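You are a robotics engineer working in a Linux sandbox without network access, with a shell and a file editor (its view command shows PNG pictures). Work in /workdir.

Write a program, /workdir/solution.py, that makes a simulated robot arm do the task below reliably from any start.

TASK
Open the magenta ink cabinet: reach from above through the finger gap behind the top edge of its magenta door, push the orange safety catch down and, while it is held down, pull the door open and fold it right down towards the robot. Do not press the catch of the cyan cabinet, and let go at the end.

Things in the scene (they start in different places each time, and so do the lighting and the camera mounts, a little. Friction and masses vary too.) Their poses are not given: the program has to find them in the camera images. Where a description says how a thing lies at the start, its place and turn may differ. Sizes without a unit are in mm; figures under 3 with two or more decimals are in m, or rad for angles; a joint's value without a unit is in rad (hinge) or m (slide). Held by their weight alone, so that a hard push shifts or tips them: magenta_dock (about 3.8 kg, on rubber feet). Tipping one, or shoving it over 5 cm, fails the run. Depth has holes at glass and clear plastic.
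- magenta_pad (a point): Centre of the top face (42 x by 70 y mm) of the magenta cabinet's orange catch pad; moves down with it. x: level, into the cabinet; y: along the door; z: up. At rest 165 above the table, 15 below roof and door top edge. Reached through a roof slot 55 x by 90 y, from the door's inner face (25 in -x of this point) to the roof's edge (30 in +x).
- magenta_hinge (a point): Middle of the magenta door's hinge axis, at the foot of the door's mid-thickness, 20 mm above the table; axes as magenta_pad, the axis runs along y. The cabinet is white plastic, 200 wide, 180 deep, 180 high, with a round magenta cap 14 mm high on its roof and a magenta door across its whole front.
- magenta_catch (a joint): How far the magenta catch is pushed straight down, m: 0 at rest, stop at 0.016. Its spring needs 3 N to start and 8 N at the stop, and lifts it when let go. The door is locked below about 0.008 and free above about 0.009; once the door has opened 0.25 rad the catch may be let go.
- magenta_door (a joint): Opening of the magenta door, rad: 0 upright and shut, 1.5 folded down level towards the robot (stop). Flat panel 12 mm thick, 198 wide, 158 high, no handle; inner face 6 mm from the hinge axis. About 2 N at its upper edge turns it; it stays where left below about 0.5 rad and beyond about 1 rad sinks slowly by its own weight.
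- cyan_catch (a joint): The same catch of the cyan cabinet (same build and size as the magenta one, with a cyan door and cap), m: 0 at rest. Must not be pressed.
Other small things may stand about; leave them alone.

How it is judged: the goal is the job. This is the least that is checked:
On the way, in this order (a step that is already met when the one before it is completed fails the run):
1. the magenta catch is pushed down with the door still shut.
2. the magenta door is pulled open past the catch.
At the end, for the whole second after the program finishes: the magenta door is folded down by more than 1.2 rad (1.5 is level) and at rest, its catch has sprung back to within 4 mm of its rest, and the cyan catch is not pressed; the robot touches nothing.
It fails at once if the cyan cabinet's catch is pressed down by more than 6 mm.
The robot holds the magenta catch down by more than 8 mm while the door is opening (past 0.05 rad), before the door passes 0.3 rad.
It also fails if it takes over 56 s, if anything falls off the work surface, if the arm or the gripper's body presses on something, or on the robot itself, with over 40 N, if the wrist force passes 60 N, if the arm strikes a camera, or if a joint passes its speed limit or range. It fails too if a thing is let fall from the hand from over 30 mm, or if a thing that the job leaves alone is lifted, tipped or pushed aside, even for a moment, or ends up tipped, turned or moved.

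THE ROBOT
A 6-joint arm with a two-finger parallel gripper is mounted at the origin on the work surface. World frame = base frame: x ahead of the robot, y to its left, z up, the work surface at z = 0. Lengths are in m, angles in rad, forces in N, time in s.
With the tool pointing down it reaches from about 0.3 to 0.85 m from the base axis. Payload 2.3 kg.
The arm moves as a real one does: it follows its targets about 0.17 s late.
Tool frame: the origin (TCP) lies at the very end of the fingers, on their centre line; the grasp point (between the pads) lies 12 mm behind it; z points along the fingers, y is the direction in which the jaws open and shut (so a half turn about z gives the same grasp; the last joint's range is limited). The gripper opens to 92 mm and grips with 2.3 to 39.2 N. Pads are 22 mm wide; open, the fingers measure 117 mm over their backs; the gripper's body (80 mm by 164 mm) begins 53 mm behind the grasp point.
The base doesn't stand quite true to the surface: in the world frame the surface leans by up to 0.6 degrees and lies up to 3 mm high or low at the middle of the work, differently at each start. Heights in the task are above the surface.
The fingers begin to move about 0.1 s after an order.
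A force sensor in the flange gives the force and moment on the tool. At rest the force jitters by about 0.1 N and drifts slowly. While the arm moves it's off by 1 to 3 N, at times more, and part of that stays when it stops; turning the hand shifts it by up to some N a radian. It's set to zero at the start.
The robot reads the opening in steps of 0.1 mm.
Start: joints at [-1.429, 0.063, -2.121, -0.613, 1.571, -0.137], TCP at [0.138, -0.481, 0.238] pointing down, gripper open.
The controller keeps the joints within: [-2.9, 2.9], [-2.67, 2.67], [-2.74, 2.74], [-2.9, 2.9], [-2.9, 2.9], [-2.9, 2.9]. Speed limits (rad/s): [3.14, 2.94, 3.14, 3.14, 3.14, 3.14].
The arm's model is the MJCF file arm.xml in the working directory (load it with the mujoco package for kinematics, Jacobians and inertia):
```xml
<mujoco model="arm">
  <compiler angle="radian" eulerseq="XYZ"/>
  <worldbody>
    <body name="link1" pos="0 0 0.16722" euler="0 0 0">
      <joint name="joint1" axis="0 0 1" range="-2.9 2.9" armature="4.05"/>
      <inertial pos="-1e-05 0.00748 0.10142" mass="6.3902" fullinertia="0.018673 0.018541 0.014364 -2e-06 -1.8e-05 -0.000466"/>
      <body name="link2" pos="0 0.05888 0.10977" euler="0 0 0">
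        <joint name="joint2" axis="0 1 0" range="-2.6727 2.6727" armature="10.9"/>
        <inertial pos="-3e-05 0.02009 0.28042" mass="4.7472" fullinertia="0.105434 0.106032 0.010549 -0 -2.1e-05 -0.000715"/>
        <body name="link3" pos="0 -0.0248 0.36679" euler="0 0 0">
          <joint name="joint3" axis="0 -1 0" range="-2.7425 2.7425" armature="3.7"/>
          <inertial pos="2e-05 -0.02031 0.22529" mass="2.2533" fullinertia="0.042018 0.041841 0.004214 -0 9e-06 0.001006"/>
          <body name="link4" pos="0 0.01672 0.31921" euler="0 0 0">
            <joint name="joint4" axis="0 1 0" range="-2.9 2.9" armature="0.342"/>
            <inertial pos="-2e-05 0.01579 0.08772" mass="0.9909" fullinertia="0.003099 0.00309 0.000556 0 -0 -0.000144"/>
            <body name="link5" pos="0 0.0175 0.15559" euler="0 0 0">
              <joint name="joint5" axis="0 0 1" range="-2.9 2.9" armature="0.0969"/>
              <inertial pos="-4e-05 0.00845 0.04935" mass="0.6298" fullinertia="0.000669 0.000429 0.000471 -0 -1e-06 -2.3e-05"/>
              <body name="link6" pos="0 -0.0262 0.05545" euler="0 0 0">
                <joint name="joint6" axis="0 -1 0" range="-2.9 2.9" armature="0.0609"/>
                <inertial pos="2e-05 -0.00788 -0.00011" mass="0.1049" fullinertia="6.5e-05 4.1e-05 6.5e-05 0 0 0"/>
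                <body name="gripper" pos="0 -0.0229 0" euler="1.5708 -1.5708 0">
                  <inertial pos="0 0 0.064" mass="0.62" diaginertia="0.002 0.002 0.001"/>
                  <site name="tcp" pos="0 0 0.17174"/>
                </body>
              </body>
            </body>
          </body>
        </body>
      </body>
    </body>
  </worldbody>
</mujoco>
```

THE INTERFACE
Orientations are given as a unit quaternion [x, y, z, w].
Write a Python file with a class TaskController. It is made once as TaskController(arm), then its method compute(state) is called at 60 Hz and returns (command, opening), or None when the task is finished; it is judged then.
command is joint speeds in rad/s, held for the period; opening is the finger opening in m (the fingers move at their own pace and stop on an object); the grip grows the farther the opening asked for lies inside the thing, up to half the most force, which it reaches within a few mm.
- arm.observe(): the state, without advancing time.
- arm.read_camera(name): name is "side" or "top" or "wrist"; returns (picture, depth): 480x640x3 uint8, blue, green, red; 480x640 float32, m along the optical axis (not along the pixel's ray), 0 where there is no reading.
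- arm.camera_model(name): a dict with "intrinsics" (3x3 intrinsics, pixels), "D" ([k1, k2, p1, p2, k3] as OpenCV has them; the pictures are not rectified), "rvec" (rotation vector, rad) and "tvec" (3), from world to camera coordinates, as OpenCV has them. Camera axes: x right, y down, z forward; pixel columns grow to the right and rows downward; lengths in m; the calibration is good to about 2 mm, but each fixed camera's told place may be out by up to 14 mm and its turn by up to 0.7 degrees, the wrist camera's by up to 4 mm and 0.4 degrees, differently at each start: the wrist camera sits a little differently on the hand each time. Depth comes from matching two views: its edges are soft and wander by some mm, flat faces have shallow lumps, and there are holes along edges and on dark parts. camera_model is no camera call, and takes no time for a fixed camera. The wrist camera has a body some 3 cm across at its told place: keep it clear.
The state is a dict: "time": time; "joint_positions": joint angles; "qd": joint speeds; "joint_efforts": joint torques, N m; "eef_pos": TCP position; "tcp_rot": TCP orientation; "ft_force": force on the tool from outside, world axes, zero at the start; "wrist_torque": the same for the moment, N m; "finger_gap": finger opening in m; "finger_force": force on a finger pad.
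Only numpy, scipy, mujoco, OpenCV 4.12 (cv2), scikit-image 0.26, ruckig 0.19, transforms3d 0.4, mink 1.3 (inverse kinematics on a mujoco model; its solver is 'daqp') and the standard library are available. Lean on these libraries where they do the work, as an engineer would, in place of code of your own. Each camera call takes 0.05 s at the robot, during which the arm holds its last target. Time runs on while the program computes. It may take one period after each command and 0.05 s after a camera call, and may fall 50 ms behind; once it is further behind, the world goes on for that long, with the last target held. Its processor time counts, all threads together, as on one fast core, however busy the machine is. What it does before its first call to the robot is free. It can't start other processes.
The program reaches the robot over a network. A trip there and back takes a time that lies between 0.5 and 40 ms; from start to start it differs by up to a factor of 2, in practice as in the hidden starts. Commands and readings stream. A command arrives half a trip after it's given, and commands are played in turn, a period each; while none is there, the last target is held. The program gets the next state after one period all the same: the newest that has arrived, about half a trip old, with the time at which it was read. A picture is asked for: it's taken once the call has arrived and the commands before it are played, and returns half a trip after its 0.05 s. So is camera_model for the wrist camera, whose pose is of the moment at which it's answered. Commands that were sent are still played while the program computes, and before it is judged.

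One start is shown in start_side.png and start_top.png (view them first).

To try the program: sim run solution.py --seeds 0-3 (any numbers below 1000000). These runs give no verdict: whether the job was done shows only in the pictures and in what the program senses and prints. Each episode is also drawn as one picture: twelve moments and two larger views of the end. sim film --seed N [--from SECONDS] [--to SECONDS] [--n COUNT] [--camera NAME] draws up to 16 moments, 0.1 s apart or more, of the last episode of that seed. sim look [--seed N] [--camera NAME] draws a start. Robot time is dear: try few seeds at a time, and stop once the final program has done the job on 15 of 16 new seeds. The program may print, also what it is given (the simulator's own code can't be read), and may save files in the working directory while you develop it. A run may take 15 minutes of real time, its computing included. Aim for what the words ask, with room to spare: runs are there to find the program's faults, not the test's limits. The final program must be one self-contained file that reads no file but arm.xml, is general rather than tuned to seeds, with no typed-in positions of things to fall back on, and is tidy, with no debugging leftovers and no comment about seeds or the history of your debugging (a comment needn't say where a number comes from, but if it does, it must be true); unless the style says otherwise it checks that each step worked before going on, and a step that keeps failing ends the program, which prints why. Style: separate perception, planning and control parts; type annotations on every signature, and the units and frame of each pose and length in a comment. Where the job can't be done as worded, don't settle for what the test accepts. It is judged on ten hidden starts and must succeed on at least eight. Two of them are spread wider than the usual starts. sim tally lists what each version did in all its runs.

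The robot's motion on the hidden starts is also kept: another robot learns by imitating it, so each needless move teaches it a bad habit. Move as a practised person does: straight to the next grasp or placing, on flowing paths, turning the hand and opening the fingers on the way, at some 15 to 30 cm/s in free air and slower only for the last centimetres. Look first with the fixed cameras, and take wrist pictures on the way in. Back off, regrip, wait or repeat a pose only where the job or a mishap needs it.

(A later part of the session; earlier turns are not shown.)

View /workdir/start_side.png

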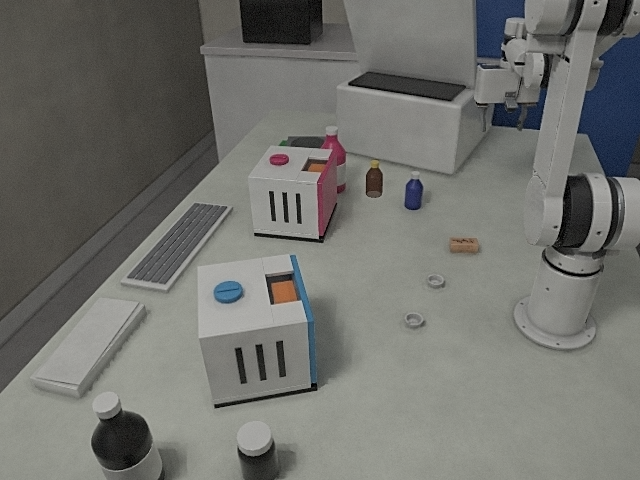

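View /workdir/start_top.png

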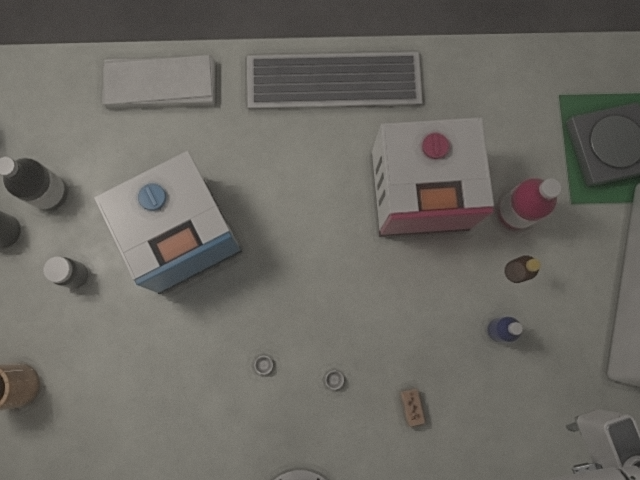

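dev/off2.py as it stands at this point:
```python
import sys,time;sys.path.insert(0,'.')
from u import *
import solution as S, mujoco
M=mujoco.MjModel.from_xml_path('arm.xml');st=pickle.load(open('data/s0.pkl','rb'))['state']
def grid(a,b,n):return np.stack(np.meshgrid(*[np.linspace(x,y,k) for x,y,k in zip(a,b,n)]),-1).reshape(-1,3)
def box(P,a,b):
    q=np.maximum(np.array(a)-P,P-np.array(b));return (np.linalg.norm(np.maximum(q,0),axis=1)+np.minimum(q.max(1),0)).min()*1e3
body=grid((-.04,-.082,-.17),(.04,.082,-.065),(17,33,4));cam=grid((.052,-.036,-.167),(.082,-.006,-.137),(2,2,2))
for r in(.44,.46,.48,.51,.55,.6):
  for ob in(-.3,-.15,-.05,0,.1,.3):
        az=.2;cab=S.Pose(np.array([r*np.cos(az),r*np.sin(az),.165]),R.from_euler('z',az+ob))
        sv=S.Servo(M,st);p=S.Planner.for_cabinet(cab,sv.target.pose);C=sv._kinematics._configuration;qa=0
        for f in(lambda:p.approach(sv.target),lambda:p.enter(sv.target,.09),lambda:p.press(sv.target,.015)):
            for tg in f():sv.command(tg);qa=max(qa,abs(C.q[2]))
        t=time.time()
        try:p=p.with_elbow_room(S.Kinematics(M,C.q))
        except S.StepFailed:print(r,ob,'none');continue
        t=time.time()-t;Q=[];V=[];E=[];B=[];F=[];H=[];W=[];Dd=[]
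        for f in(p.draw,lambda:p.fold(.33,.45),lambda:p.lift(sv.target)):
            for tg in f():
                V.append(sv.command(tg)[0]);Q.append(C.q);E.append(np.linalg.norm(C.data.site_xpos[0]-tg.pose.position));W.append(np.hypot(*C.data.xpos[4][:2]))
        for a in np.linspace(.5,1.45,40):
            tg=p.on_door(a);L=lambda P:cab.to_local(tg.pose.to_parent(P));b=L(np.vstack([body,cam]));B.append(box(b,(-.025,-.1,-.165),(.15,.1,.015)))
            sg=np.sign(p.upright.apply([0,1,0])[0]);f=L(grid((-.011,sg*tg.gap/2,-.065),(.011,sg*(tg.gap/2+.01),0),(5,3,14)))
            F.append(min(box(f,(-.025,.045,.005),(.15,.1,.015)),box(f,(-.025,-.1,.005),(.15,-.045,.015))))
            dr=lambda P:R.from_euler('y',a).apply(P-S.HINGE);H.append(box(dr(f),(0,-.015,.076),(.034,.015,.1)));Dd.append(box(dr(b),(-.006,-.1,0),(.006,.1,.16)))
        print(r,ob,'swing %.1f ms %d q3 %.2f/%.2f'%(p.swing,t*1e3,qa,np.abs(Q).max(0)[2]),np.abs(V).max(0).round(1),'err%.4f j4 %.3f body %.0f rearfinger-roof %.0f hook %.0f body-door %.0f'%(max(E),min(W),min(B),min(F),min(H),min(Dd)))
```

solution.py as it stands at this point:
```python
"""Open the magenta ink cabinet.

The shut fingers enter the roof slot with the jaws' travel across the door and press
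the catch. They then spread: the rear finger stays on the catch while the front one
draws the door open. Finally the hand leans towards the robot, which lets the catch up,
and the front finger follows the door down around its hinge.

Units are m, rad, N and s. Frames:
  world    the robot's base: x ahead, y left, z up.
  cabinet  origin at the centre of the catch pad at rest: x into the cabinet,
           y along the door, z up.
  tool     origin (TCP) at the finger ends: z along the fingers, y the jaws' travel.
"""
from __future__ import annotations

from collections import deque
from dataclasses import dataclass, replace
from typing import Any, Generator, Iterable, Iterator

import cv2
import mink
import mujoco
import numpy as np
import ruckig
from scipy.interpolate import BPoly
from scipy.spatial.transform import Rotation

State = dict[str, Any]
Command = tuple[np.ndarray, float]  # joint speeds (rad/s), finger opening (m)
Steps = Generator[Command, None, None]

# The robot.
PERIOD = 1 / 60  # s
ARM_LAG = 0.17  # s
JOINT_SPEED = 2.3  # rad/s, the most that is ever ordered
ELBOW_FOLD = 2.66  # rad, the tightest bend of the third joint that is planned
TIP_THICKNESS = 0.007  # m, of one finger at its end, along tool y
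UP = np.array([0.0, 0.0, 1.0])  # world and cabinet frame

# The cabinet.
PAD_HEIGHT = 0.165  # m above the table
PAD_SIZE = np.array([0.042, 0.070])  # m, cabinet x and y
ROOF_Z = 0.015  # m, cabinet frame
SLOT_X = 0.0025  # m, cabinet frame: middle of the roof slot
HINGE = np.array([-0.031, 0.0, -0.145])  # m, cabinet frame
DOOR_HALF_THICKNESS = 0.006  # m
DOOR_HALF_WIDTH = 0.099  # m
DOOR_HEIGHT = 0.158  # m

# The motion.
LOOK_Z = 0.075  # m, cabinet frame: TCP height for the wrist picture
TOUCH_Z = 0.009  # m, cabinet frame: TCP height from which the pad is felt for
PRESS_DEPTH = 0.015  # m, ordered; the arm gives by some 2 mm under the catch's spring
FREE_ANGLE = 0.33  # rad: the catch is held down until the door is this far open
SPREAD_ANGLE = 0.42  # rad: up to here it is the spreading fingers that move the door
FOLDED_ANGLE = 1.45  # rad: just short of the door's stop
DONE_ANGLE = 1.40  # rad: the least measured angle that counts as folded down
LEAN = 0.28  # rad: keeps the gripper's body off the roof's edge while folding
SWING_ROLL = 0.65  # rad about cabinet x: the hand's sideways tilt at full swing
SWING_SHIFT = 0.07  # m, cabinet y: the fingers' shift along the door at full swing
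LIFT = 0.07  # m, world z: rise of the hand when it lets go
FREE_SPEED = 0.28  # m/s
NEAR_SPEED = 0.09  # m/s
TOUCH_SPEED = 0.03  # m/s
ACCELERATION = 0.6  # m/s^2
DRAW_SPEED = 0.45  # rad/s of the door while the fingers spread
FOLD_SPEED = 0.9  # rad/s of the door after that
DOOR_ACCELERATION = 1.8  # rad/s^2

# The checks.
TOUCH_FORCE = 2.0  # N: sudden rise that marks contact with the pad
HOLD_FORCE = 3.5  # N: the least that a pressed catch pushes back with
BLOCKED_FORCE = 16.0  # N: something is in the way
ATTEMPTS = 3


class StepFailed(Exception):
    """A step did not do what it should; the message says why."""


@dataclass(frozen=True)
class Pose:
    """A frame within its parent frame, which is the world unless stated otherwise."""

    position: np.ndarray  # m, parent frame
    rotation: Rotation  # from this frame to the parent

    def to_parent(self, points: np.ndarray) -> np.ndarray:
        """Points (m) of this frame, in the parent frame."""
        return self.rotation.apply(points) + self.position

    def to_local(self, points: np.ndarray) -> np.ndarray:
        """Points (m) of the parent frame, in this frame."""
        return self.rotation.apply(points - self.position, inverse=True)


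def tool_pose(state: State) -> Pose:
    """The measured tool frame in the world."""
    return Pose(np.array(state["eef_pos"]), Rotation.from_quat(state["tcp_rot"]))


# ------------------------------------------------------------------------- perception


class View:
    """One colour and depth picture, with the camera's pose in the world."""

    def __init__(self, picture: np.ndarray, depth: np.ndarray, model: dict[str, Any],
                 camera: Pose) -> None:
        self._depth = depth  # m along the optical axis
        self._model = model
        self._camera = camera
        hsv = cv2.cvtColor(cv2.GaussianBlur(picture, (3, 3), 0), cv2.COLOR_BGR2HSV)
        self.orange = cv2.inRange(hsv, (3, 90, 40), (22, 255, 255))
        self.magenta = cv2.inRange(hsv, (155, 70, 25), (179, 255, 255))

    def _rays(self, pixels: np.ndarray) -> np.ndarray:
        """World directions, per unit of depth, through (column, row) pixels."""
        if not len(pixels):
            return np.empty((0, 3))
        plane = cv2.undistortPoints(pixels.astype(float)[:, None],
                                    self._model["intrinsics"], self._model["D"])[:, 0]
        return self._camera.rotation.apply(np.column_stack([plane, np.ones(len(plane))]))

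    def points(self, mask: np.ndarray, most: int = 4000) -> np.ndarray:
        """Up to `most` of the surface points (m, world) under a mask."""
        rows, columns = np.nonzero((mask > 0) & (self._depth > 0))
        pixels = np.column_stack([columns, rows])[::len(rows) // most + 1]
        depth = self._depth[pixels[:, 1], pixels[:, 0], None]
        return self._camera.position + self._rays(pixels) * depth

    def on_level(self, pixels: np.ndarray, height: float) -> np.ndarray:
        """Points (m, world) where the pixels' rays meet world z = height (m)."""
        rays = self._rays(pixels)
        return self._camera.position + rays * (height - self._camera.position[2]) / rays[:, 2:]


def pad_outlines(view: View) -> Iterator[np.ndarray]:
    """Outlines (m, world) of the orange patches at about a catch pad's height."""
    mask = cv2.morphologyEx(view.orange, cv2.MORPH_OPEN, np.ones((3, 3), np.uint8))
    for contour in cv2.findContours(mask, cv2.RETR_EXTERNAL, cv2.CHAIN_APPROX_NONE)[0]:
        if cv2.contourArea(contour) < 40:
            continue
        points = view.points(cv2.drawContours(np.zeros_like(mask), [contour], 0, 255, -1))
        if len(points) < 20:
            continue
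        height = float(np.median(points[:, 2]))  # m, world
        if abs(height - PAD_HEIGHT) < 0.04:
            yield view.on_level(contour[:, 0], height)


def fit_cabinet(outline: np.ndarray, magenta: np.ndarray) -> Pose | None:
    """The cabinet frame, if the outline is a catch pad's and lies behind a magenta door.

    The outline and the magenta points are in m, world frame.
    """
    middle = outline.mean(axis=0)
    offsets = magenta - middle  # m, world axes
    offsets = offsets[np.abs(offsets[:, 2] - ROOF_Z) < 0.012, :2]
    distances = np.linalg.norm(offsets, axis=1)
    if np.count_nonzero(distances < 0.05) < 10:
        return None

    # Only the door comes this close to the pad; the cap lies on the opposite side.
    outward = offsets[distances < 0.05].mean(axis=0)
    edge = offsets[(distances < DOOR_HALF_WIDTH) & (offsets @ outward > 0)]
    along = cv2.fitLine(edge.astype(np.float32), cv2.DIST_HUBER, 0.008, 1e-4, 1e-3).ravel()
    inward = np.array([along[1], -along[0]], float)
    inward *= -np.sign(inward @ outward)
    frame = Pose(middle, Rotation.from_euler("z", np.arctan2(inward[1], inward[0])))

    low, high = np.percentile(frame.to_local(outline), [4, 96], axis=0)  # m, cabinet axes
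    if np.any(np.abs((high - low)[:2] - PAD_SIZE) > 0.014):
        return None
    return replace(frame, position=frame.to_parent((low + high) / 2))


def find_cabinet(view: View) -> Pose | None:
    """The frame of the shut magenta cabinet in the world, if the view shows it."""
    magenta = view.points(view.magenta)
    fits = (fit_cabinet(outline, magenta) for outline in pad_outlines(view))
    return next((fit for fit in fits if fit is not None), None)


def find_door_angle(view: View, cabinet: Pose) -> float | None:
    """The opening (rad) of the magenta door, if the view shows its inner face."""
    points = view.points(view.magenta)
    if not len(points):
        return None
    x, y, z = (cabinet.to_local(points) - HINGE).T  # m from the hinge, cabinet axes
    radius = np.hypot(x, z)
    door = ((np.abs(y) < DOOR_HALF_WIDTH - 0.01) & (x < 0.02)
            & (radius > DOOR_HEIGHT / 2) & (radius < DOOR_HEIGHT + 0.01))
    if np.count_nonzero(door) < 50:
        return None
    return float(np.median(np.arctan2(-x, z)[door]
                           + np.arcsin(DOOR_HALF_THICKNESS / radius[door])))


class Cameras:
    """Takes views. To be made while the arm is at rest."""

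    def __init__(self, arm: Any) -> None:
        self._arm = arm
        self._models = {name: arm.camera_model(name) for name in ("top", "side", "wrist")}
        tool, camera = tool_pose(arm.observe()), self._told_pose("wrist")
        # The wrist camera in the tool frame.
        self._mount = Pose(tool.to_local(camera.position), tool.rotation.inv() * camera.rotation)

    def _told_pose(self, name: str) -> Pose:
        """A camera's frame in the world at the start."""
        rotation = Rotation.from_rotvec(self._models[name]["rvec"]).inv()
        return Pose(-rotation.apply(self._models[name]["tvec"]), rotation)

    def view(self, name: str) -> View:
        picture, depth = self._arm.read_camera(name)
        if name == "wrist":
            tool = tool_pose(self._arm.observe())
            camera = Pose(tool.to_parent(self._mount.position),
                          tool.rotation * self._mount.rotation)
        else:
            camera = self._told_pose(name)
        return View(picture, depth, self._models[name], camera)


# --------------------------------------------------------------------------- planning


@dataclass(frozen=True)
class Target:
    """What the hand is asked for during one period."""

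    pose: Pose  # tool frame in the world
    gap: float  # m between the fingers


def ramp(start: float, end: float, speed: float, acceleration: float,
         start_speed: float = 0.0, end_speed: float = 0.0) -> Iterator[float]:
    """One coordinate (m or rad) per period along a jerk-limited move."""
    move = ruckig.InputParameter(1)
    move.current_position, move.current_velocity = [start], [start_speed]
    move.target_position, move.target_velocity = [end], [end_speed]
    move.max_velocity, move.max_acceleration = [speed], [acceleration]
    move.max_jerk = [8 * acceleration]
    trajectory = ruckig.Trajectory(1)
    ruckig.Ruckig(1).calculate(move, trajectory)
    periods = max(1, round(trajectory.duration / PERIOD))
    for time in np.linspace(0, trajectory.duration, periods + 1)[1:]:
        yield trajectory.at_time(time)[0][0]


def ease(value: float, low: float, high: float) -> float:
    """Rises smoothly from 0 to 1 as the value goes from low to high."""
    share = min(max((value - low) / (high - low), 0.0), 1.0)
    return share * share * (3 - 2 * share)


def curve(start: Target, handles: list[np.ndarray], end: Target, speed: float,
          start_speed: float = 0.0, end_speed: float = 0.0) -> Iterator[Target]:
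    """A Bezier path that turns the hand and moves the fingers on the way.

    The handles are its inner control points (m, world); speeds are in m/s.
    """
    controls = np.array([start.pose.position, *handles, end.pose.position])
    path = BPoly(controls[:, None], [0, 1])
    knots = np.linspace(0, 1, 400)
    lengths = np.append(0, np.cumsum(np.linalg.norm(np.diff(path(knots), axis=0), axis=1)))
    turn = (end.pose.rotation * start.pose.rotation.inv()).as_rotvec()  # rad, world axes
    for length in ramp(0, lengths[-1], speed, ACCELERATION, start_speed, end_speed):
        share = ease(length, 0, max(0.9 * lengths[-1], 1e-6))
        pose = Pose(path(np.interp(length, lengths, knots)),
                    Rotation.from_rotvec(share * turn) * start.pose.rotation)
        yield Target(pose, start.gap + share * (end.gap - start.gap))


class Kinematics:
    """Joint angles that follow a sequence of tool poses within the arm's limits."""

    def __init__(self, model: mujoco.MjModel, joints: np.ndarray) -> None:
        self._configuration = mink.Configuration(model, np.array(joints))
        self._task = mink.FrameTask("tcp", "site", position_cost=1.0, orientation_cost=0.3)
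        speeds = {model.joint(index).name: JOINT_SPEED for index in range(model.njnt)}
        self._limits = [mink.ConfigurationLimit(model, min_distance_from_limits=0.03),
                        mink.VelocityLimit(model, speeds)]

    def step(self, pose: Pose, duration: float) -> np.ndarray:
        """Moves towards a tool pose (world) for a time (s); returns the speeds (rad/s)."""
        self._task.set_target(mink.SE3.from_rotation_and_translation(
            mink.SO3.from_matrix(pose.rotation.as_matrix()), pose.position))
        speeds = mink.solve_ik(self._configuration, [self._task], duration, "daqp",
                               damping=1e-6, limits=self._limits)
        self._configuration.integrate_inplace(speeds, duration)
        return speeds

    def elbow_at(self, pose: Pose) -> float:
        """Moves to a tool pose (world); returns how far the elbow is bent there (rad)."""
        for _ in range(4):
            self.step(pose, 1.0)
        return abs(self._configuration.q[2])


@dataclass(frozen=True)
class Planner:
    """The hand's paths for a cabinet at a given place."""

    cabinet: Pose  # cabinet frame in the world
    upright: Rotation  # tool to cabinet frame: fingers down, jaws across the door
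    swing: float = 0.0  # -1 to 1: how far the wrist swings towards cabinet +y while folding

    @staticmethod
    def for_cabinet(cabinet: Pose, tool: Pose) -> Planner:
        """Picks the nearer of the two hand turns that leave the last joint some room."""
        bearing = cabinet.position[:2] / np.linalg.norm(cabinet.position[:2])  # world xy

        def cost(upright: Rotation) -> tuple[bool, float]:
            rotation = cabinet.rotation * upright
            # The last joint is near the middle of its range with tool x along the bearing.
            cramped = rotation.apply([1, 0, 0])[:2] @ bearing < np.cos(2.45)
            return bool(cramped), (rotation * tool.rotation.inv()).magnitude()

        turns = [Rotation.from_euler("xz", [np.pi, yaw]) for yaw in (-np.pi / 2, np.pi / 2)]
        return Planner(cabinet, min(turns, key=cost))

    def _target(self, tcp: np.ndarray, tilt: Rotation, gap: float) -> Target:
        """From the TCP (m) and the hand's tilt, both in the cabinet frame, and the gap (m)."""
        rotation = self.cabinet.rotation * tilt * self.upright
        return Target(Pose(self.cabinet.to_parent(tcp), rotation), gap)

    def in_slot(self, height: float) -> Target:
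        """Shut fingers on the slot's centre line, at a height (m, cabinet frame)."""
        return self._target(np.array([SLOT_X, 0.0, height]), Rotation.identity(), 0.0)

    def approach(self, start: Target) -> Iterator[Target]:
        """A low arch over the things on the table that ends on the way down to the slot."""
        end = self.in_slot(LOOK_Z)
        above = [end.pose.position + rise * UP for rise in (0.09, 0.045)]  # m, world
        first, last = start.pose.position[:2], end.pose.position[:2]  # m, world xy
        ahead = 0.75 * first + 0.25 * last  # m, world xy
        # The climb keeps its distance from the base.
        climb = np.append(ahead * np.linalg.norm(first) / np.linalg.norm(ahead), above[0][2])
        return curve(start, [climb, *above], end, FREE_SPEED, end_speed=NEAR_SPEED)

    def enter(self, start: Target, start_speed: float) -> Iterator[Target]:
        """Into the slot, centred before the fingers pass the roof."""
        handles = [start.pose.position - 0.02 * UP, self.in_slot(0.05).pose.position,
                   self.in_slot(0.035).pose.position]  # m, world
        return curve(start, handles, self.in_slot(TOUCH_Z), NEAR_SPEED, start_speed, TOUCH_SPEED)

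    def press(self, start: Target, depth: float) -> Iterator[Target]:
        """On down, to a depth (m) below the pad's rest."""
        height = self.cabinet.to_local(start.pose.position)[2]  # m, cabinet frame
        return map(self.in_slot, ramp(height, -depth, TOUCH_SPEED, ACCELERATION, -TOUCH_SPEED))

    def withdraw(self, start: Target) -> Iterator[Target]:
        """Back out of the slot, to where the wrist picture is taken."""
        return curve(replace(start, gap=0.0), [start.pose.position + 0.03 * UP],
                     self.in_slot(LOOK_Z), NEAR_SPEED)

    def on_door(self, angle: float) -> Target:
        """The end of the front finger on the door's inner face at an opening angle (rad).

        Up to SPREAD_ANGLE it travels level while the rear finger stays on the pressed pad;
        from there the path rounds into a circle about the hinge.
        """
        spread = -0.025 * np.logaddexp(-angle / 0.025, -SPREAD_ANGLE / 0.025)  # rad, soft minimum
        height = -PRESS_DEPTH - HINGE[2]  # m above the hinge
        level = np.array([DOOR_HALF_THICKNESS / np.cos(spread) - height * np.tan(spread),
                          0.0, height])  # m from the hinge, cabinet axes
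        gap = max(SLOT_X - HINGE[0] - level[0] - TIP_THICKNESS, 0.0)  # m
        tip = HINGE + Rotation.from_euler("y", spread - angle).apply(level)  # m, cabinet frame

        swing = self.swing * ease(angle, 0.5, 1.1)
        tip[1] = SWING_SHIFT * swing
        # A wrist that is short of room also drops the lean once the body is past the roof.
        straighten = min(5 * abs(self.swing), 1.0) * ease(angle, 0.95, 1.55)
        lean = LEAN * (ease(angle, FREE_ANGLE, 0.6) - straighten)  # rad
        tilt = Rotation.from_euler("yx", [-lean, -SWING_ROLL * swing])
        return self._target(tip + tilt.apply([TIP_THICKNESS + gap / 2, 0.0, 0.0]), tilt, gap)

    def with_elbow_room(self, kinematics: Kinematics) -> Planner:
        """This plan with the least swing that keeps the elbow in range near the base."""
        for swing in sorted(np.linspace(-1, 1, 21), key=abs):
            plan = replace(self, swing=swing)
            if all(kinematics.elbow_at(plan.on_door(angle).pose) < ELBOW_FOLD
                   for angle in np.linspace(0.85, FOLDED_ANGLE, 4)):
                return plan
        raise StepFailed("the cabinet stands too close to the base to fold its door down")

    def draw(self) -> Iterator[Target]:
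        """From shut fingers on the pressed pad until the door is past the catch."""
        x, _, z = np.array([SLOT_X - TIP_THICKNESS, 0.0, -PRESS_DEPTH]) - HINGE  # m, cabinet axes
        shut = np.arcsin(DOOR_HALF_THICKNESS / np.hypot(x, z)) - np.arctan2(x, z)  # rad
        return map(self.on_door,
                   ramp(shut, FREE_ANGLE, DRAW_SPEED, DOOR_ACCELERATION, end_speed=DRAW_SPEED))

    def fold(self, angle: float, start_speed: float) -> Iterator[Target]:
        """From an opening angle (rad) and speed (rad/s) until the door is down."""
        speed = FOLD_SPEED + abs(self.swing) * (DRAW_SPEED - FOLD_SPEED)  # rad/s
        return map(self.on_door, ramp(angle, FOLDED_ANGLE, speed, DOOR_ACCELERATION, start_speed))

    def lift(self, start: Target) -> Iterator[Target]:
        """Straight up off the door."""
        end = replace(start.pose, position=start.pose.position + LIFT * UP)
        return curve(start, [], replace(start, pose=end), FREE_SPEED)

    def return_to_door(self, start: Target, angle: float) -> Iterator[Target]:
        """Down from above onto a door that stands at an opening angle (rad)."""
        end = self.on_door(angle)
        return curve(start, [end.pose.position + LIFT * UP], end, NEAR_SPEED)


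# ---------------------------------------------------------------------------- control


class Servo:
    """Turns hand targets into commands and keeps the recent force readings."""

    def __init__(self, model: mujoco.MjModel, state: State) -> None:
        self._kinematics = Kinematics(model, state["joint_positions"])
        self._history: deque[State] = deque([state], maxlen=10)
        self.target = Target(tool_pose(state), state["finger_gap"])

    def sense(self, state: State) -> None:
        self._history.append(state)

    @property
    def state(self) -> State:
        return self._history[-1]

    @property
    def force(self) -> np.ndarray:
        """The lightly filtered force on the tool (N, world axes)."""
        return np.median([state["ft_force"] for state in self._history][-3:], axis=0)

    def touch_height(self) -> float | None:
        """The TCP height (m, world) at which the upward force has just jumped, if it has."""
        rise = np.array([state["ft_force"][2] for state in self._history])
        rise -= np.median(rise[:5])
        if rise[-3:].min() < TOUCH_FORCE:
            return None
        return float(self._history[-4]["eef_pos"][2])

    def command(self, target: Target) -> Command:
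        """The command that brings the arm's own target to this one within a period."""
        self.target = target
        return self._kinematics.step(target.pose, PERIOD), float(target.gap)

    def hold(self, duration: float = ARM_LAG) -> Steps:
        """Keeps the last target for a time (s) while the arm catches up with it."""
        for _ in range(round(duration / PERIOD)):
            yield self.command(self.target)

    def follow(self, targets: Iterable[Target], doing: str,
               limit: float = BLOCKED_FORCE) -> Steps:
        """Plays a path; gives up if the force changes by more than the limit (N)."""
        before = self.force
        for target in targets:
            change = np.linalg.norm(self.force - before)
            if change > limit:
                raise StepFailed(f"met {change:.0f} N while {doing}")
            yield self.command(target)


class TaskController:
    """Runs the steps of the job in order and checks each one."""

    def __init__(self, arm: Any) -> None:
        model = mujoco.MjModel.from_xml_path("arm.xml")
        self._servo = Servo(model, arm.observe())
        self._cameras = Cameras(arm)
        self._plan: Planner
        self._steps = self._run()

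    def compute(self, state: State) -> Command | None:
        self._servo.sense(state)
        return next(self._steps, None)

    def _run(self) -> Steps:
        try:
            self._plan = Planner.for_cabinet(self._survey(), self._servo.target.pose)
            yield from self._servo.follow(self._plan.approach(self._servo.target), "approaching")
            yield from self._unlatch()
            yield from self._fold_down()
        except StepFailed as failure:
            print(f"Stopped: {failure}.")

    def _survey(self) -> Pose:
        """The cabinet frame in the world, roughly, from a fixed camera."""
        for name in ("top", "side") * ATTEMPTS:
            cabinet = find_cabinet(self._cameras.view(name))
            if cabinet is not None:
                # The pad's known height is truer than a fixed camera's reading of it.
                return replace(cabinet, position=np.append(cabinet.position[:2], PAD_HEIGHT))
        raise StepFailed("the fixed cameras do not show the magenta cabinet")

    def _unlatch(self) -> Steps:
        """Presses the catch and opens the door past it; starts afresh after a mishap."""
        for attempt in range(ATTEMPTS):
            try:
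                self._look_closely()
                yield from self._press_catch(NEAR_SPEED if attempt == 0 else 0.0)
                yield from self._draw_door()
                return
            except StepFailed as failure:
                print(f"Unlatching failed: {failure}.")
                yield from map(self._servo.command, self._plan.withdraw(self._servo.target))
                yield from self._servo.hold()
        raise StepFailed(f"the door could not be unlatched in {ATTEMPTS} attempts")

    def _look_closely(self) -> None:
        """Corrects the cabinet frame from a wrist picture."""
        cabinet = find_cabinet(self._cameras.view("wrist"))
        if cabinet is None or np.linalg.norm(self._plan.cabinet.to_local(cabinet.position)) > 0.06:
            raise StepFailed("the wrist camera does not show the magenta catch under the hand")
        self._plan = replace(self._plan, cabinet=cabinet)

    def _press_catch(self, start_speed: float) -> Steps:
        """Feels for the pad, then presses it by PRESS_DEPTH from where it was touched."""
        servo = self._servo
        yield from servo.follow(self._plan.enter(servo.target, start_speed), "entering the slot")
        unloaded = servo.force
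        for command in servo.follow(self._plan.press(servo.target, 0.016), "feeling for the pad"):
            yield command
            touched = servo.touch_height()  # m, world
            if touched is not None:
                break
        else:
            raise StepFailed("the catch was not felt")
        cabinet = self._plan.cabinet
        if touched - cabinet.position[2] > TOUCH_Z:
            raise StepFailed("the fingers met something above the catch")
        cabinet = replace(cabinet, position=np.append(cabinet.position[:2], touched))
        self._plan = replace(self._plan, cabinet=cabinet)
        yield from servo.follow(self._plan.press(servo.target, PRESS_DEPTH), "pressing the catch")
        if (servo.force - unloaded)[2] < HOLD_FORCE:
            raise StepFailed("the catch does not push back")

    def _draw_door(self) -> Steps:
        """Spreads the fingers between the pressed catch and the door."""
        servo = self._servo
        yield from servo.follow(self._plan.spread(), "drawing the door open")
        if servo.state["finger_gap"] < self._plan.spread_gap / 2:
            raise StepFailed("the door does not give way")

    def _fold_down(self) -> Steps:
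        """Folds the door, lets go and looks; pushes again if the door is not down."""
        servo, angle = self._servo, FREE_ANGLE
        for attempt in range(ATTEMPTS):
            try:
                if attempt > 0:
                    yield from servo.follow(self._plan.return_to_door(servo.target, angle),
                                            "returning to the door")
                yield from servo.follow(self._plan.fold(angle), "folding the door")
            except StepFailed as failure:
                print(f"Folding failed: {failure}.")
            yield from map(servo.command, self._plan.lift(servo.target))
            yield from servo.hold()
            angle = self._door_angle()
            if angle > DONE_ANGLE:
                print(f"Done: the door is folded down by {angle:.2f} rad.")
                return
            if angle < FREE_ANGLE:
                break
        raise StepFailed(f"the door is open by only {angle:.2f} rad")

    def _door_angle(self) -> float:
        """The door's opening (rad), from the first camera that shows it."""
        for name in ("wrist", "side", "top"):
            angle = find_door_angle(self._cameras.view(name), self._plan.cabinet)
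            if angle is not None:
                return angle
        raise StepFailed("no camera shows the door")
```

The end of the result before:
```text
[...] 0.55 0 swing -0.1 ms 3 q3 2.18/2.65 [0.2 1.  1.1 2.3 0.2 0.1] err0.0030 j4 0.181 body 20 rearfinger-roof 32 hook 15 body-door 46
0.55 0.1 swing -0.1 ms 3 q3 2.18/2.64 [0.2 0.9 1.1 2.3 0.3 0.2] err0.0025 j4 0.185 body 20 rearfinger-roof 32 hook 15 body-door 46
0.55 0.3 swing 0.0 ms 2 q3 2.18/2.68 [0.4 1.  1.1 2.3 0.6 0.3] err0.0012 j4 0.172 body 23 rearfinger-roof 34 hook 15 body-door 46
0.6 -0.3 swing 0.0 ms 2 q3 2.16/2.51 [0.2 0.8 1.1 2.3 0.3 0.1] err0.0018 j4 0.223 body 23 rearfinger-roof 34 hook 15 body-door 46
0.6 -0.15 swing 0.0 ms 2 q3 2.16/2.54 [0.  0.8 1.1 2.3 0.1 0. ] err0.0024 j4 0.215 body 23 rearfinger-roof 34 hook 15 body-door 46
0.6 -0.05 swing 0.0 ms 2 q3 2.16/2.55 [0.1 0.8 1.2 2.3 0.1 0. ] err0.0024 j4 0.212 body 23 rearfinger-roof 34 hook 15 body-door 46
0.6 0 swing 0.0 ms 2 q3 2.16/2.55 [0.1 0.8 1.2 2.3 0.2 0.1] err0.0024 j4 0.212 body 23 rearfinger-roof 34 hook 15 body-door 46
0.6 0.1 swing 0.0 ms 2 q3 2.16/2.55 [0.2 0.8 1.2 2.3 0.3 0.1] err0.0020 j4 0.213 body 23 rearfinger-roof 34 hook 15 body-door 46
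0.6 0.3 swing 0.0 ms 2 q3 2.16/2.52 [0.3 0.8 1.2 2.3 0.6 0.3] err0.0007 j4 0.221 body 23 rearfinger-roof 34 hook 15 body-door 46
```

```bash
cd /workdir; python - <<'E'
s=open('solution.py').read()
def between(a,b,new):
    global s
    i=s.index(a);j=s.index(b,i) if b else len(s);s=s[:i]+new+s[j:]
def rep(a,b):
    global s
    assert a in s,a
    s=s.replace(a,b)
rep('''and the front finger follows the door down around its hinge.
''','''and the front finger follows the door down around its hinge. Close to the base the elbow
has no room for that lean, so there the hand first turns its narrow side to the cabinet.
''')
rep("UP = np","TIP_WIDTH = 0.022  # m, along tool x\nEXPOSURE = 0.05  # s from a picture's moment to the end of its camera call\nUP = np")
rep("DOOR_HEIGHT = 0.158  # m\n","DOOR_HEIGHT = 0.158  # m\nUNLATCHED_ANGLE = 0.25  # rad: from here on the door is past the catch\n")
between("FREE_ANGLE = ","LIFT =",'''HOLD_ANGLE = 0.33  # rad: the catch is held down at least until the door is this far open
SPREAD_ANGLE = 0.42  # rad: up to here it is the spreading fingers that move the door
RELEASE_ANGLE = 0.58  # rad: by here the leaning hand has let the catch up
DONE_ANGLE = 1.40  # rad: the least measured angle that counts as folded down
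''')
between("TOUCH_FORCE","BLOCKED","TOUCH_FORCE = 2.0  # N: sudden rise that marks contact with the pad\nHOLD_FORCE = 3.0  # N: the least that a pressed catch pushes back with\n")

# perception
rep("self._camera = camera","self.camera = camera");s=s.replace("self._camera.","self.camera.")
between("def fit_cabinet","    middle =",'''def fit_cabinet(outline: np.ndarray, magenta: np.ndarray, eye: np.ndarray) -> Pose | None:
    """The cabinet frame, if the outline is a catch pad's and lies behind a magenta door.

    The outline, the magenta points and the camera's place (eye) are in m, world frame.
    """
''')
between("    low, high = np.percentile","def find_cabinet",'''    low, high = np.percentile(frame.to_local(outline), [4, 96], axis=0)  # m, cabinet axes
    seen = (high - low)[:2] / PAD_SIZE
    if np.any(seen > 1.25) or np.any(seen < (0.7, 0.3)):
        return None
    centre = (low + high) / 2  # m, cabinet axes
    # One end of the pad may be hidden, so the other one places it. From steeply above the
    # fingers hide the far end; from low down the roof hides the near end.
    _, aside, above = frame.to_local(eye)  # m, cabinet axes
    steep = above > 1.5 * abs(aside)
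    centre[1] = high[1] - PAD_SIZE[1] / 2 if steep == (aside > 0) else low[1] + PAD_SIZE[1] / 2
    return replace(frame, position=frame.to_parent(centre))


''')
rep("fit_cabinet(outline, magenta) for","fit_cabinet(outline, magenta, view.camera.position) for")
between("    def view(self","# -----",'''    def _wrist_pose(self, before: State, after: State) -> Pose:
        """The wrist camera's frame in the world for a picture taken between two states."""
        share = max(1 - EXPOSURE / max(after["time"] - before["time"], EXPOSURE), 0.0)
        tool = tool_pose(before).towards(tool_pose(after), share)
        return Pose(tool.to_parent(self._mount.position), tool.rotation * self._mount.rotation)

    def view(self, name: str) -> View:
        """A new picture from the named camera."""
        before = self._arm.observe()
        picture, depth = self._arm.read_camera(name)
        camera = (self._wrist_pose(before, self._arm.observe()) if name == "wrist"
                  else self._told_pose(name))
        return View(picture, depth, self._models[name], camera)


''')
rep('share = max(1 - EXPOSURE / max(after["time"] - before["time"], EXPOSURE), 0.0)','share = 1 - EXPOSURE / max(after["time"] - before["time"], EXPOSURE)')
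rep('''inverse=True)

''','''inverse=True)

    def towards(self, other: Pose, share: float) -> Pose:
        """The pose a share (0 to 1) of the way to another one."""
        turn = (other.rotation * self.rotation.inv()).as_rotvec()  # rad, parent axes
        return Pose(self.position + share * (other.position - self.position),
                    Rotation.from_rotvec(share * turn) * self.rotation)

''')

# planning
rep('''    gap: float  # m between the fingers
''','''    gap: float  # m between the fingers


@dataclass(frozen=True)
class Stance:
    """How the hand is held while it folds the door down."""

    turned: bool  # the jaws' travel lies along the door instead of across it
    lean: float  # rad about the hinge's direction, positive towards the robot
    last_angle: float  # rad: the door is pushed this far and sinks the rest of the way


# By preference; each one works closer to the base than the one before. The leans and last
# angles keep the gripper's body and the wrist camera off the cabinet's front edge.
STANCES = (Stance(False, 0.26, 1.45), Stance(True, -0.12, 1.45), Stance(True, -0.30, 1.20))
''')
between("    turn = (end.pose.rotation *","class Kinematics",'''    for length in ramp(0, lengths[-1], speed, ACCELERATION, start_speed, end_speed):
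        share = ease(length, 0, max(0.9 * lengths[-1], 1e-6))
        pose = Pose(path(np.interp(length, lengths, knots)),
                    start.pose.towards(end.pose, share).rotation)
        yield Target(pose, start.gap + share * (end.gap - start.gap))


''')
between("    swing: float","\n    @static","    stance: Stance = STANCES[0]\n")
between("    def withdraw","# -----",'''    @staticmethod
    def _contact(angle: float) -> tuple[np.ndarray, float]:
        """Where the hand bears on the door (m, cabinet frame) at an opening angle (rad),
        and the finger gap (m) there.

        Up to SPREAD_ANGLE the point stays level with the pressed pad and the gap spans back
        to the pad; from there the path rounds into a circle about the hinge.
        """
        rounding = 0.025  # rad
        spread = -rounding * np.logaddexp(-angle / rounding, -SPREAD_ANGLE / rounding)  # rad
        height = -PRESS_DEPTH - HINGE[2]  # m above the hinge
        level = np.array([DOOR_HALF_THICKNESS / np.cos(spread) - height * np.tan(spread),
                          0.0, height])  # m from the hinge, cabinet axes
        return (HINGE + Rotation.from_euler("y", spread - angle).apply(level),
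                max(SLOT_X - HINGE[0] - level[0] - TIP_THICKNESS, 0.0))

    def _across_door(self, angle: float) -> Target:
        """The front finger on the door at an opening angle (rad), the rear one behind it."""
        contact, gap = self._contact(angle)
        lean = 0.0 if self.stance.turned else self.stance.lean  # rad
        tilt = Rotation.from_euler("y", -lean * ease(angle, HOLD_ANGLE, RELEASE_ANGLE))
        return self._target(contact + tilt.apply([TIP_THICKNESS + gap / 2, 0, 0]), tilt, gap)

    def on_door(self, angle: float) -> Target:
        """The hand in its stance on the door at an opening angle (rad)."""
        if not self.stance.turned:
            return self._across_door(angle)
        tilt = Rotation.from_euler("y", -self.stance.lean)
        turn = Rotation.from_euler("x", np.pi) * self.upright.inv()
        return self._target(self._contact(angle)[0] + tilt.apply([TIP_WIDTH / 2, 0, 0]),
                            tilt * turn, self._contact(SPREAD_ANGLE)[1])

    def with_elbow_room(self, kinematics: Kinematics) -> Planner:
        """This plan with the first stance that keeps the elbow in range."""
        for stance in STANCES:
            plan = replace(self, stance=stance)
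            poses = [plan.on_door(angle).pose for angle in np.linspace(0.9, stance.last_angle, 3)]
            poses += [replace(poses[-1], position=poses[-1].position + rise * UP)
                      for rise in (LIFT / 2, LIFT)]
            if all(kinematics.elbow_at(pose) < ELBOW_FOLD for pose in poses):
                return plan
        return replace(self, stance=STANCES[-1])

    def draw(self) -> Iterator[Target]:
        """From shut fingers on the pressed pad until the door is past the catch."""
        x, _, z = np.array([SLOT_X - TIP_THICKNESS, 0.0, -PRESS_DEPTH]) - HINGE  # m, cabinet axes
        shut = np.arcsin(DOOR_HALF_THICKNESS / np.hypot(x, z)) - np.arctan2(x, z)  # rad
        return map(self._across_door,
                   ramp(shut, HOLD_ANGLE, DRAW_SPEED, DOOR_ACCELERATION, end_speed=DRAW_SPEED))

    def carry_on(self) -> Iterator[Target]:
        """On from the end of the draw: lets the catch up and folds the door down."""
        angle, speed = (SPREAD_ANGLE, 0.0) if self.stance.turned else (RELEASE_ANGLE, DRAW_SPEED)
        yield from map(self._across_door,
                       ramp(HOLD_ANGLE, angle, DRAW_SPEED, DOOR_ACCELERATION, DRAW_SPEED, speed))
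        if self.stance.turned:
            yield from self.fold_afresh(self._across_door(angle), angle)
        else:
            yield from self._fold(angle, speed)

    def fold_afresh(self, start: Target, angle: float) -> Iterator[Target]:
        """Takes up the stance above the roof, steps in behind a door that stands at an
        opening angle (rad), and folds it down."""
        behind = min(angle, self.stance.last_angle) - 0.08  # rad
        end = self.on_door(behind)
        first, last = start.pose.position[2], end.pose.position[2]  # m, world z
        top = max(first, self.cabinet.position[2] + ROOF_Z + 0.018)  # m, world z
        for phase in np.linspace(0, 1, round(STEP_TIME / PERIOD)):
            share = ease(phase, 0.15, 0.9)
            pose = start.pose.towards(end.pose, share)
            pose.position[2] = (first + (top - first) * ease(phase, 0, 0.33)
                                + (last - top) * ease(phase, 0.67, 1))
            yield Target(pose, start.gap + share * (end.gap - start.gap))
        yield from self._fold(behind, 0.0)

    def _fold(self, angle: float, speed: float) -> Iterator[Target]:
        """Around the hinge, from an opening angle (rad) and speed (rad/s)."""
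        return map(self.on_door,
                   ramp(angle, self.stance.last_angle, FOLD_SPEED, DOOR_ACCELERATION, speed))

    def let_go(self, start: Target) -> Iterator[Target]:
        """Up off the door, or out of the slot to where the wrist picture is taken."""
        lifted = replace(start.pose, position=start.pose.position + LIFT * UP)
        if start.gap < self._contact(UNLATCHED_ANGLE)[1]:
            return curve(replace(start, gap=0.0), [lifted.position], self.in_slot(LOOK_Z),
                         NEAR_SPEED)
        return curve(start, [], replace(start, pose=lifted), FREE_SPEED)


''')
between("    def let_go","# -----",'''    def lift(self, start: Target) -> Iterator[Target]:
        """Straight up off the door."""
        end = replace(start.pose, position=start.pose.position + LIFT * UP)
        return curve(start, [], replace(start, pose=end), FREE_SPEED)

    def withdraw(self, start: Target) -> Iterator[Target]:
        """Shuts the fingers and leaves the slot for where the wrist picture is taken."""
        return curve(replace(start, gap=0.0), [start.pose.position + 0.04 * UP],
                     self.in_slot(LOOK_Z), NEAR_SPEED)


''')
rep("DOOR_ACCELERATION = 1.8  # rad/s^2\n","DOOR_ACCELERATION = 1.8  # rad/s^2\nSTEP_TIME = 1.8  # s to lift the hand, turn it and set it behind the door\n")
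rep("LIFT = 0.07","LIFT = 0.06")

# control
between("class TaskController",None,'''class TaskController:
    """Runs the steps of the job in order and checks each one."""

    def __init__(self, arm: Any) -> None:
        self._model = mujoco.MjModel.from_xml_path("arm.xml")
        self._servo = Servo(self._model, arm.observe())
        self._cameras = Cameras(arm)
        self._plan: Planner
        self._steps = self._run()

    def compute(self, state: State) -> Command | None:
        """The next command, or None once the job is done or given up."""
        self._servo.sense(state)
        return next(self._steps, None)

    def _run(self) -> Steps:
        servo = self._servo
        try:
            self._plan = Planner.for_cabinet(self._survey(), servo.target.pose)
            yield from servo.follow(self._plan.approach(servo.target), "approaching")
            yield from self._open_door()
        except StepFailed as failure:
            print(f"Stopped: {failure}.")

    def _survey(self) -> Pose:
        """The cabinet frame in the world, roughly, from a fixed camera."""
        for name in ("top", "side") * ATTEMPTS:
            cabinet = find_cabinet(self._cameras.view(name))
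            if cabinet is not None:
                # The pad's known height is truer than a fixed camera's reading of it.
                return replace(cabinet, position=np.append(cabinet.position[:2], PAD_HEIGHT))
        raise StepFailed("the fixed cameras do not show the magenta cabinet")

    def _open_door(self) -> Steps:
        """Opens the door, lets go and looks; after a mishap, goes on from what it sees."""
        servo = self._servo
        angle = 0.0  # rad: the door's opening when last seen
        for attempt in range(ATTEMPTS):
            latched = angle < UNLATCHED_ANGLE
            try:
                if latched:
                    self._look_closely()
                    yield from self._press_catch(NEAR_SPEED if attempt == 0 else 0.0)
                    yield from self._draw_door()
                    latched = False
                    path = self._plan.carry_on()
                else:
                    path = self._plan.fold_afresh(servo.target, angle)
                yield from servo.follow(path, "folding the door")
            except StepFailed as failure:
                print(f"Attempt {attempt + 1} failed: {failure}.")
            let_go = self._plan.withdraw if latched else self._plan.lift
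            yield from map(servo.command, let_go(servo.target))
            angle = yield from self._settled_door_angle()
            if angle > DONE_ANGLE:
                print(f"Done: the door rests at {angle:.2f} rad.")
                return
        raise StepFailed(f"the door is open by only {angle:.2f} rad after {ATTEMPTS} attempts")

    def _look_closely(self) -> None:
        """Corrects the cabinet frame from a wrist picture and picks the stance for it."""
        cabinet = find_cabinet(self._cameras.view("wrist"))
        if cabinet is None or np.linalg.norm(self._plan.cabinet.to_local(cabinet.position)) > 0.06:
            raise StepFailed("the wrist camera does not show the magenta catch under the hand")
        kinematics = Kinematics(self._model, self._servo.state["joint_positions"])
        self._plan = replace(self._plan, cabinet=cabinet).with_elbow_room(kinematics)

    def _press_catch(self, start_speed: float) -> Steps:
        """Feels for the pad, then presses it by PRESS_DEPTH from where it was touched."""
        servo = self._servo
        yield from servo.follow(self._plan.enter(servo.target, start_speed), "entering the slot")
        unloaded = servo.force
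        for command in servo.follow(self._plan.press(servo.target, SEARCH_DEPTH),
                                    "feeling for the pad"):
            yield command
            touched = servo.touch_height()  # m, world z
            if touched is not None:
                break
        else:
            raise StepFailed("the catch was not felt")
        cabinet = self._plan.cabinet
        if touched - cabinet.position[2] > TOUCH_Z:
            raise StepFailed("the fingers met something above the catch")
        cabinet = replace(cabinet, position=np.append(cabinet.position[:2], touched))
        self._plan = replace(self._plan, cabinet=cabinet)
        yield from servo.follow(self._plan.press(servo.target, PRESS_DEPTH), "pressing the catch")
        if (servo.force - unloaded)[2] < HOLD_FORCE:
            raise StepFailed("the catch does not push back")

    def _draw_door(self) -> Steps:
        """Spreads the fingers between the pressed catch and the door."""
        servo = self._servo
        yield from servo.follow(self._plan.draw(), "drawing the door open")
        if servo.state["finger_gap"] < servo.target.gap / 2:
            raise StepFailed("the door does not give way")

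    def _settled_door_angle(self) -> Generator[Command, None, float]:
        """Watches the door until it is at rest; returns its opening (rad)."""
        previous = np.inf
        for _ in range(round(SETTLE_TIME / ARM_LAG)):
            yield from self._servo.hold(ARM_LAG)
            angle = self._door_angle()
            if abs(angle - previous) < REST_ANGLE:
                return angle
            previous = angle
        raise StepFailed("the door does not come to rest")

    def _door_angle(self) -> float:
        """The door's opening (rad), from the first camera that shows it."""
        for name in ("wrist", "side", "top"):
            angle = find_door_angle(self._cameras.view(name), self._plan.cabinet)
            if angle is not None:
                return angle
        raise StepFailed("no camera shows the door")
''')
rep("def hold(self, duration: float = ARM_LAG)","def hold(self, duration: float)")
rep("ATTEMPTS = 3","REST_ANGLE = 0.008  # rad: a door that moves less between two pictures is at rest\nSETTLE_TIME = 6.0  # s: the longest wait for that\nATTEMPTS = 3")
rep("PRESS_DEPTH = 0.015","SEARCH_DEPTH = 0.018  # m below the pad as seen: the farthest it is felt for\nPRESS_DEPTH = 0.015")
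between("    def follow(","class TaskController",'''    def follow(self, targets: Iterable[Target], doing: str) -> Steps:
        """Plays a path. If it is blocked, the target falls back to where the hand is."""
        before = self.force
        for target in targets:
            change = np.linalg.norm(self.force - before)  # N
            if change > BLOCKED_FORCE:
                self.target = Target(tool_pose(self.state), self.state["finger_gap"])
                raise StepFailed(f"met {change:.0f} N while {doing}")
            yield self.command(target)


''')
open('solution.py','w').write(s)

t=open('dev/off2.py').read()
i=t.index("        t=time.time()-t;Q")
t=t[:i].replace("(.44,.46,.48,.51,.55,.6)","(.42,.44,.46,.48,.5,.52,.55,.58,.76)").replace("(-.3,-.15,-.05,0,.1,.3)","(-.4,0)")+'''        t=time.time()-t;Q=[];V=[];E=[];B=[];F=[];W=[];K=[];Pd=[]
        roof=lambda f:min(box(f,(-.025,.045,.005),(.15,.1,.015)),box(f,(-.025,-.1,.005),(.15,-.045,.015)),box(f,(.03,-.1,.005),(.15,.1,.015)))
        pad=lambda f:box(f,(-.021,-.035,-.01),(.021,.035,0))
        for f in(p.draw,p.carry_on,lambda:p.lift(sv.target)):
            for tg in f():
                V.append(sv.command(tg)[0]);Q.append(C.q);E.append(np.linalg.norm(C.data.site_xpos[0]-tg.pose.position));W.append(np.hypot(*C.data.xpos[4][:2]))
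                L=lambda P:cab.to_local(tg.pose.to_parent(P));B.append(box(L(body),(-.025,-.1,-.165),(.15,.1,.015)));c=L(grid(cam[0],cam[-1],(6,6,6)));K.append(min(roof(c),pad(c)))
                fg=L(np.vstack([grid((-.011,sg*tg.gap/2,-.065),(.011,sg*(tg.gap/2+.008),0),(5,3,14)) for sg in(-1,1)]));F.append(roof(fg));Pd.append(fg[fg[:,0]>-.021][:,2].min(initial=1))
        Pd=np.array(Pd);print(r,ob,S.STANCES.index(p.stance),'ms %d q3 %.2f/%.2f'%(t*1e3,qa,np.abs(Q).max(0)[2]),np.abs(V).max(0).round(1),'err%.4f j4 %.3f body %.0f cam %.0f finger-roof %.0f z at pad edge %.0f T %.1f'%(max(E),min(W),min(B),min(K),min(F),Pd[Pd<1][-1]*1e3,len(Q)/60))
'''
open('dev/off2.py','w').write(t)
E
python dev/off2.py
```

```text
0.42 -0.4 2 ms 3 q3 2.48/2.71 [0.1 0.8 0.4 1.1 0.2 1.8] err0.0010 j4 0.145 body 11 cam 10 finger-roof 13 z at pad edge 87 T 5.8
0.42 0 2 ms 7 q3 2.48/2.71 [0.1 0.8 0.4 1.1 0.2 1.7] err0.0041 j4 0.137 body 11 cam 10 finger-roof 13 z at pad edge 87 T 5.8
0.44 -0.4 2 ms 3 q3 2.42/2.66 [0.1 0.7 0.4 1.  0.2 1.8] err0.0000 j4 0.164 body 11 cam 10 finger-roof 13 z at pad edge 87 T 5.8
0.44 0 2 ms 3 q3 2.42/2.68 [0.1 0.8 0.4 1.  0.2 1.7] err0.0000 j4 0.157 body 11 cam 10 finger-roof 13 z at pad edge 87 T 5.8
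0.46 -0.4 2 ms 4 q3 2.36/2.60 [0.1 0.7 0.4 0.9 0.2 1.8] err0.0000 j4 0.183 body 11 cam 10 finger-roof 13 z at pad edge 87 T 5.8
0.46 0 2 ms 3 q3 2.36/2.62 [0.1 0.7 0.4 0.9 0.2 1.7] err0.0000 j4 0.176 body 11 cam 10 finger-roof 13 z at pad edge 87 T 5.8
0.48 -0.4 2 ms 4 q3 2.30/2.54 [0.1 0.6 0.4 0.8 0.2 1.8] err0.0000 j4 0.203 body 11 cam 10 finger-roof 13 z at pad edge 87 T 5.8
0.48 0 2 ms 4 q3 2.30/2.56 [0.1 0.6 0.4 0.8 0.2 1.7] err0.0000 j4 0.196 body 11 cam 10 finger-roof 13 z at pad edge 87 T 5.8
0.5 -0.4 2 ms 4 q3 2.24/2.48 [0.1 0.6 0.4 0.8 0.2 1.8] err0.0000 j4 0.222 body 11 cam 10 finger-roof 13 z at pad edge 87 T 5.8
0.5 0 2 ms 4 q3 2.24/2.50 [0.1 0.6 0.4 0.8 0.2 1.7] err0.0000 j4 0.215 body 11 cam 10 finger-roof 13 z at pad edge 87 T 5.8
0.52 -0.4 1 ms 3 q3 2.20/2.61 [0.1 0.8 0.4 0.9 0.1 1.8] err0.0000 j4 0.193 body 25 cam 33 finger-roof 17 z at pad edge 91 T 6.1
0.52 0 1 ms 3 q3 2.20/2.65 [0.  0.9 0.4 1.  0.1 1.8] err0.0000 j4 0.180 body 25 cam 33 finger-roof 17 z at pad edge 91 T 6.1
0.55 -0.4 0 ms 2 q3 2.18/2.63 [0.1 0.9 0.7 1.5 0.2 0.1] err0.0001 j4 0.186 body 20 cam 101 finger-roof 20 z at pad edge -6 T 4.0
0.55 0 1 ms 4 q3 2.18/2.56 [0.  0.7 0.4 0.8 0.1 1.8] err0.0000 j4 0.209 body 25 cam 33 finger-roof 17 z at pad edge 91 T 6.1
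0.58 -0.4 0 ms 2 q3 2.17/2.54 [0.1 0.7 0.7 1.5 0.2 0.1] err0.0001 j4 0.214 body 20 cam 101 finger-roof 20 z at pad edge -6 T 4.0
0.58 0 0 ms 2 q3 2.17/2.60 [0.1 0.8 0.7 1.6 0.1 0. ] err0.0001 j4 0.195 body 20 cam 101 finger-roof 20 z at pad edge -6 T 4.0
0.76 -0.4 0 ms 2 q3 2.13/1.95 [0.1 0.4 0.8 1.4 0.2 0.1] err0.0000 j4 0.392 body 20 cam 101 finger-roof 20 z at pad edge -6 T 4.0
0.76 0 0 ms 2 q3 2.13/2.01 [0.  0.4 0.9 1.5 0.1 0. ] err0.0001 j4 0.374 body 20 cam 101 finger-roof 20 z at pad edge -6 T 4.0
```

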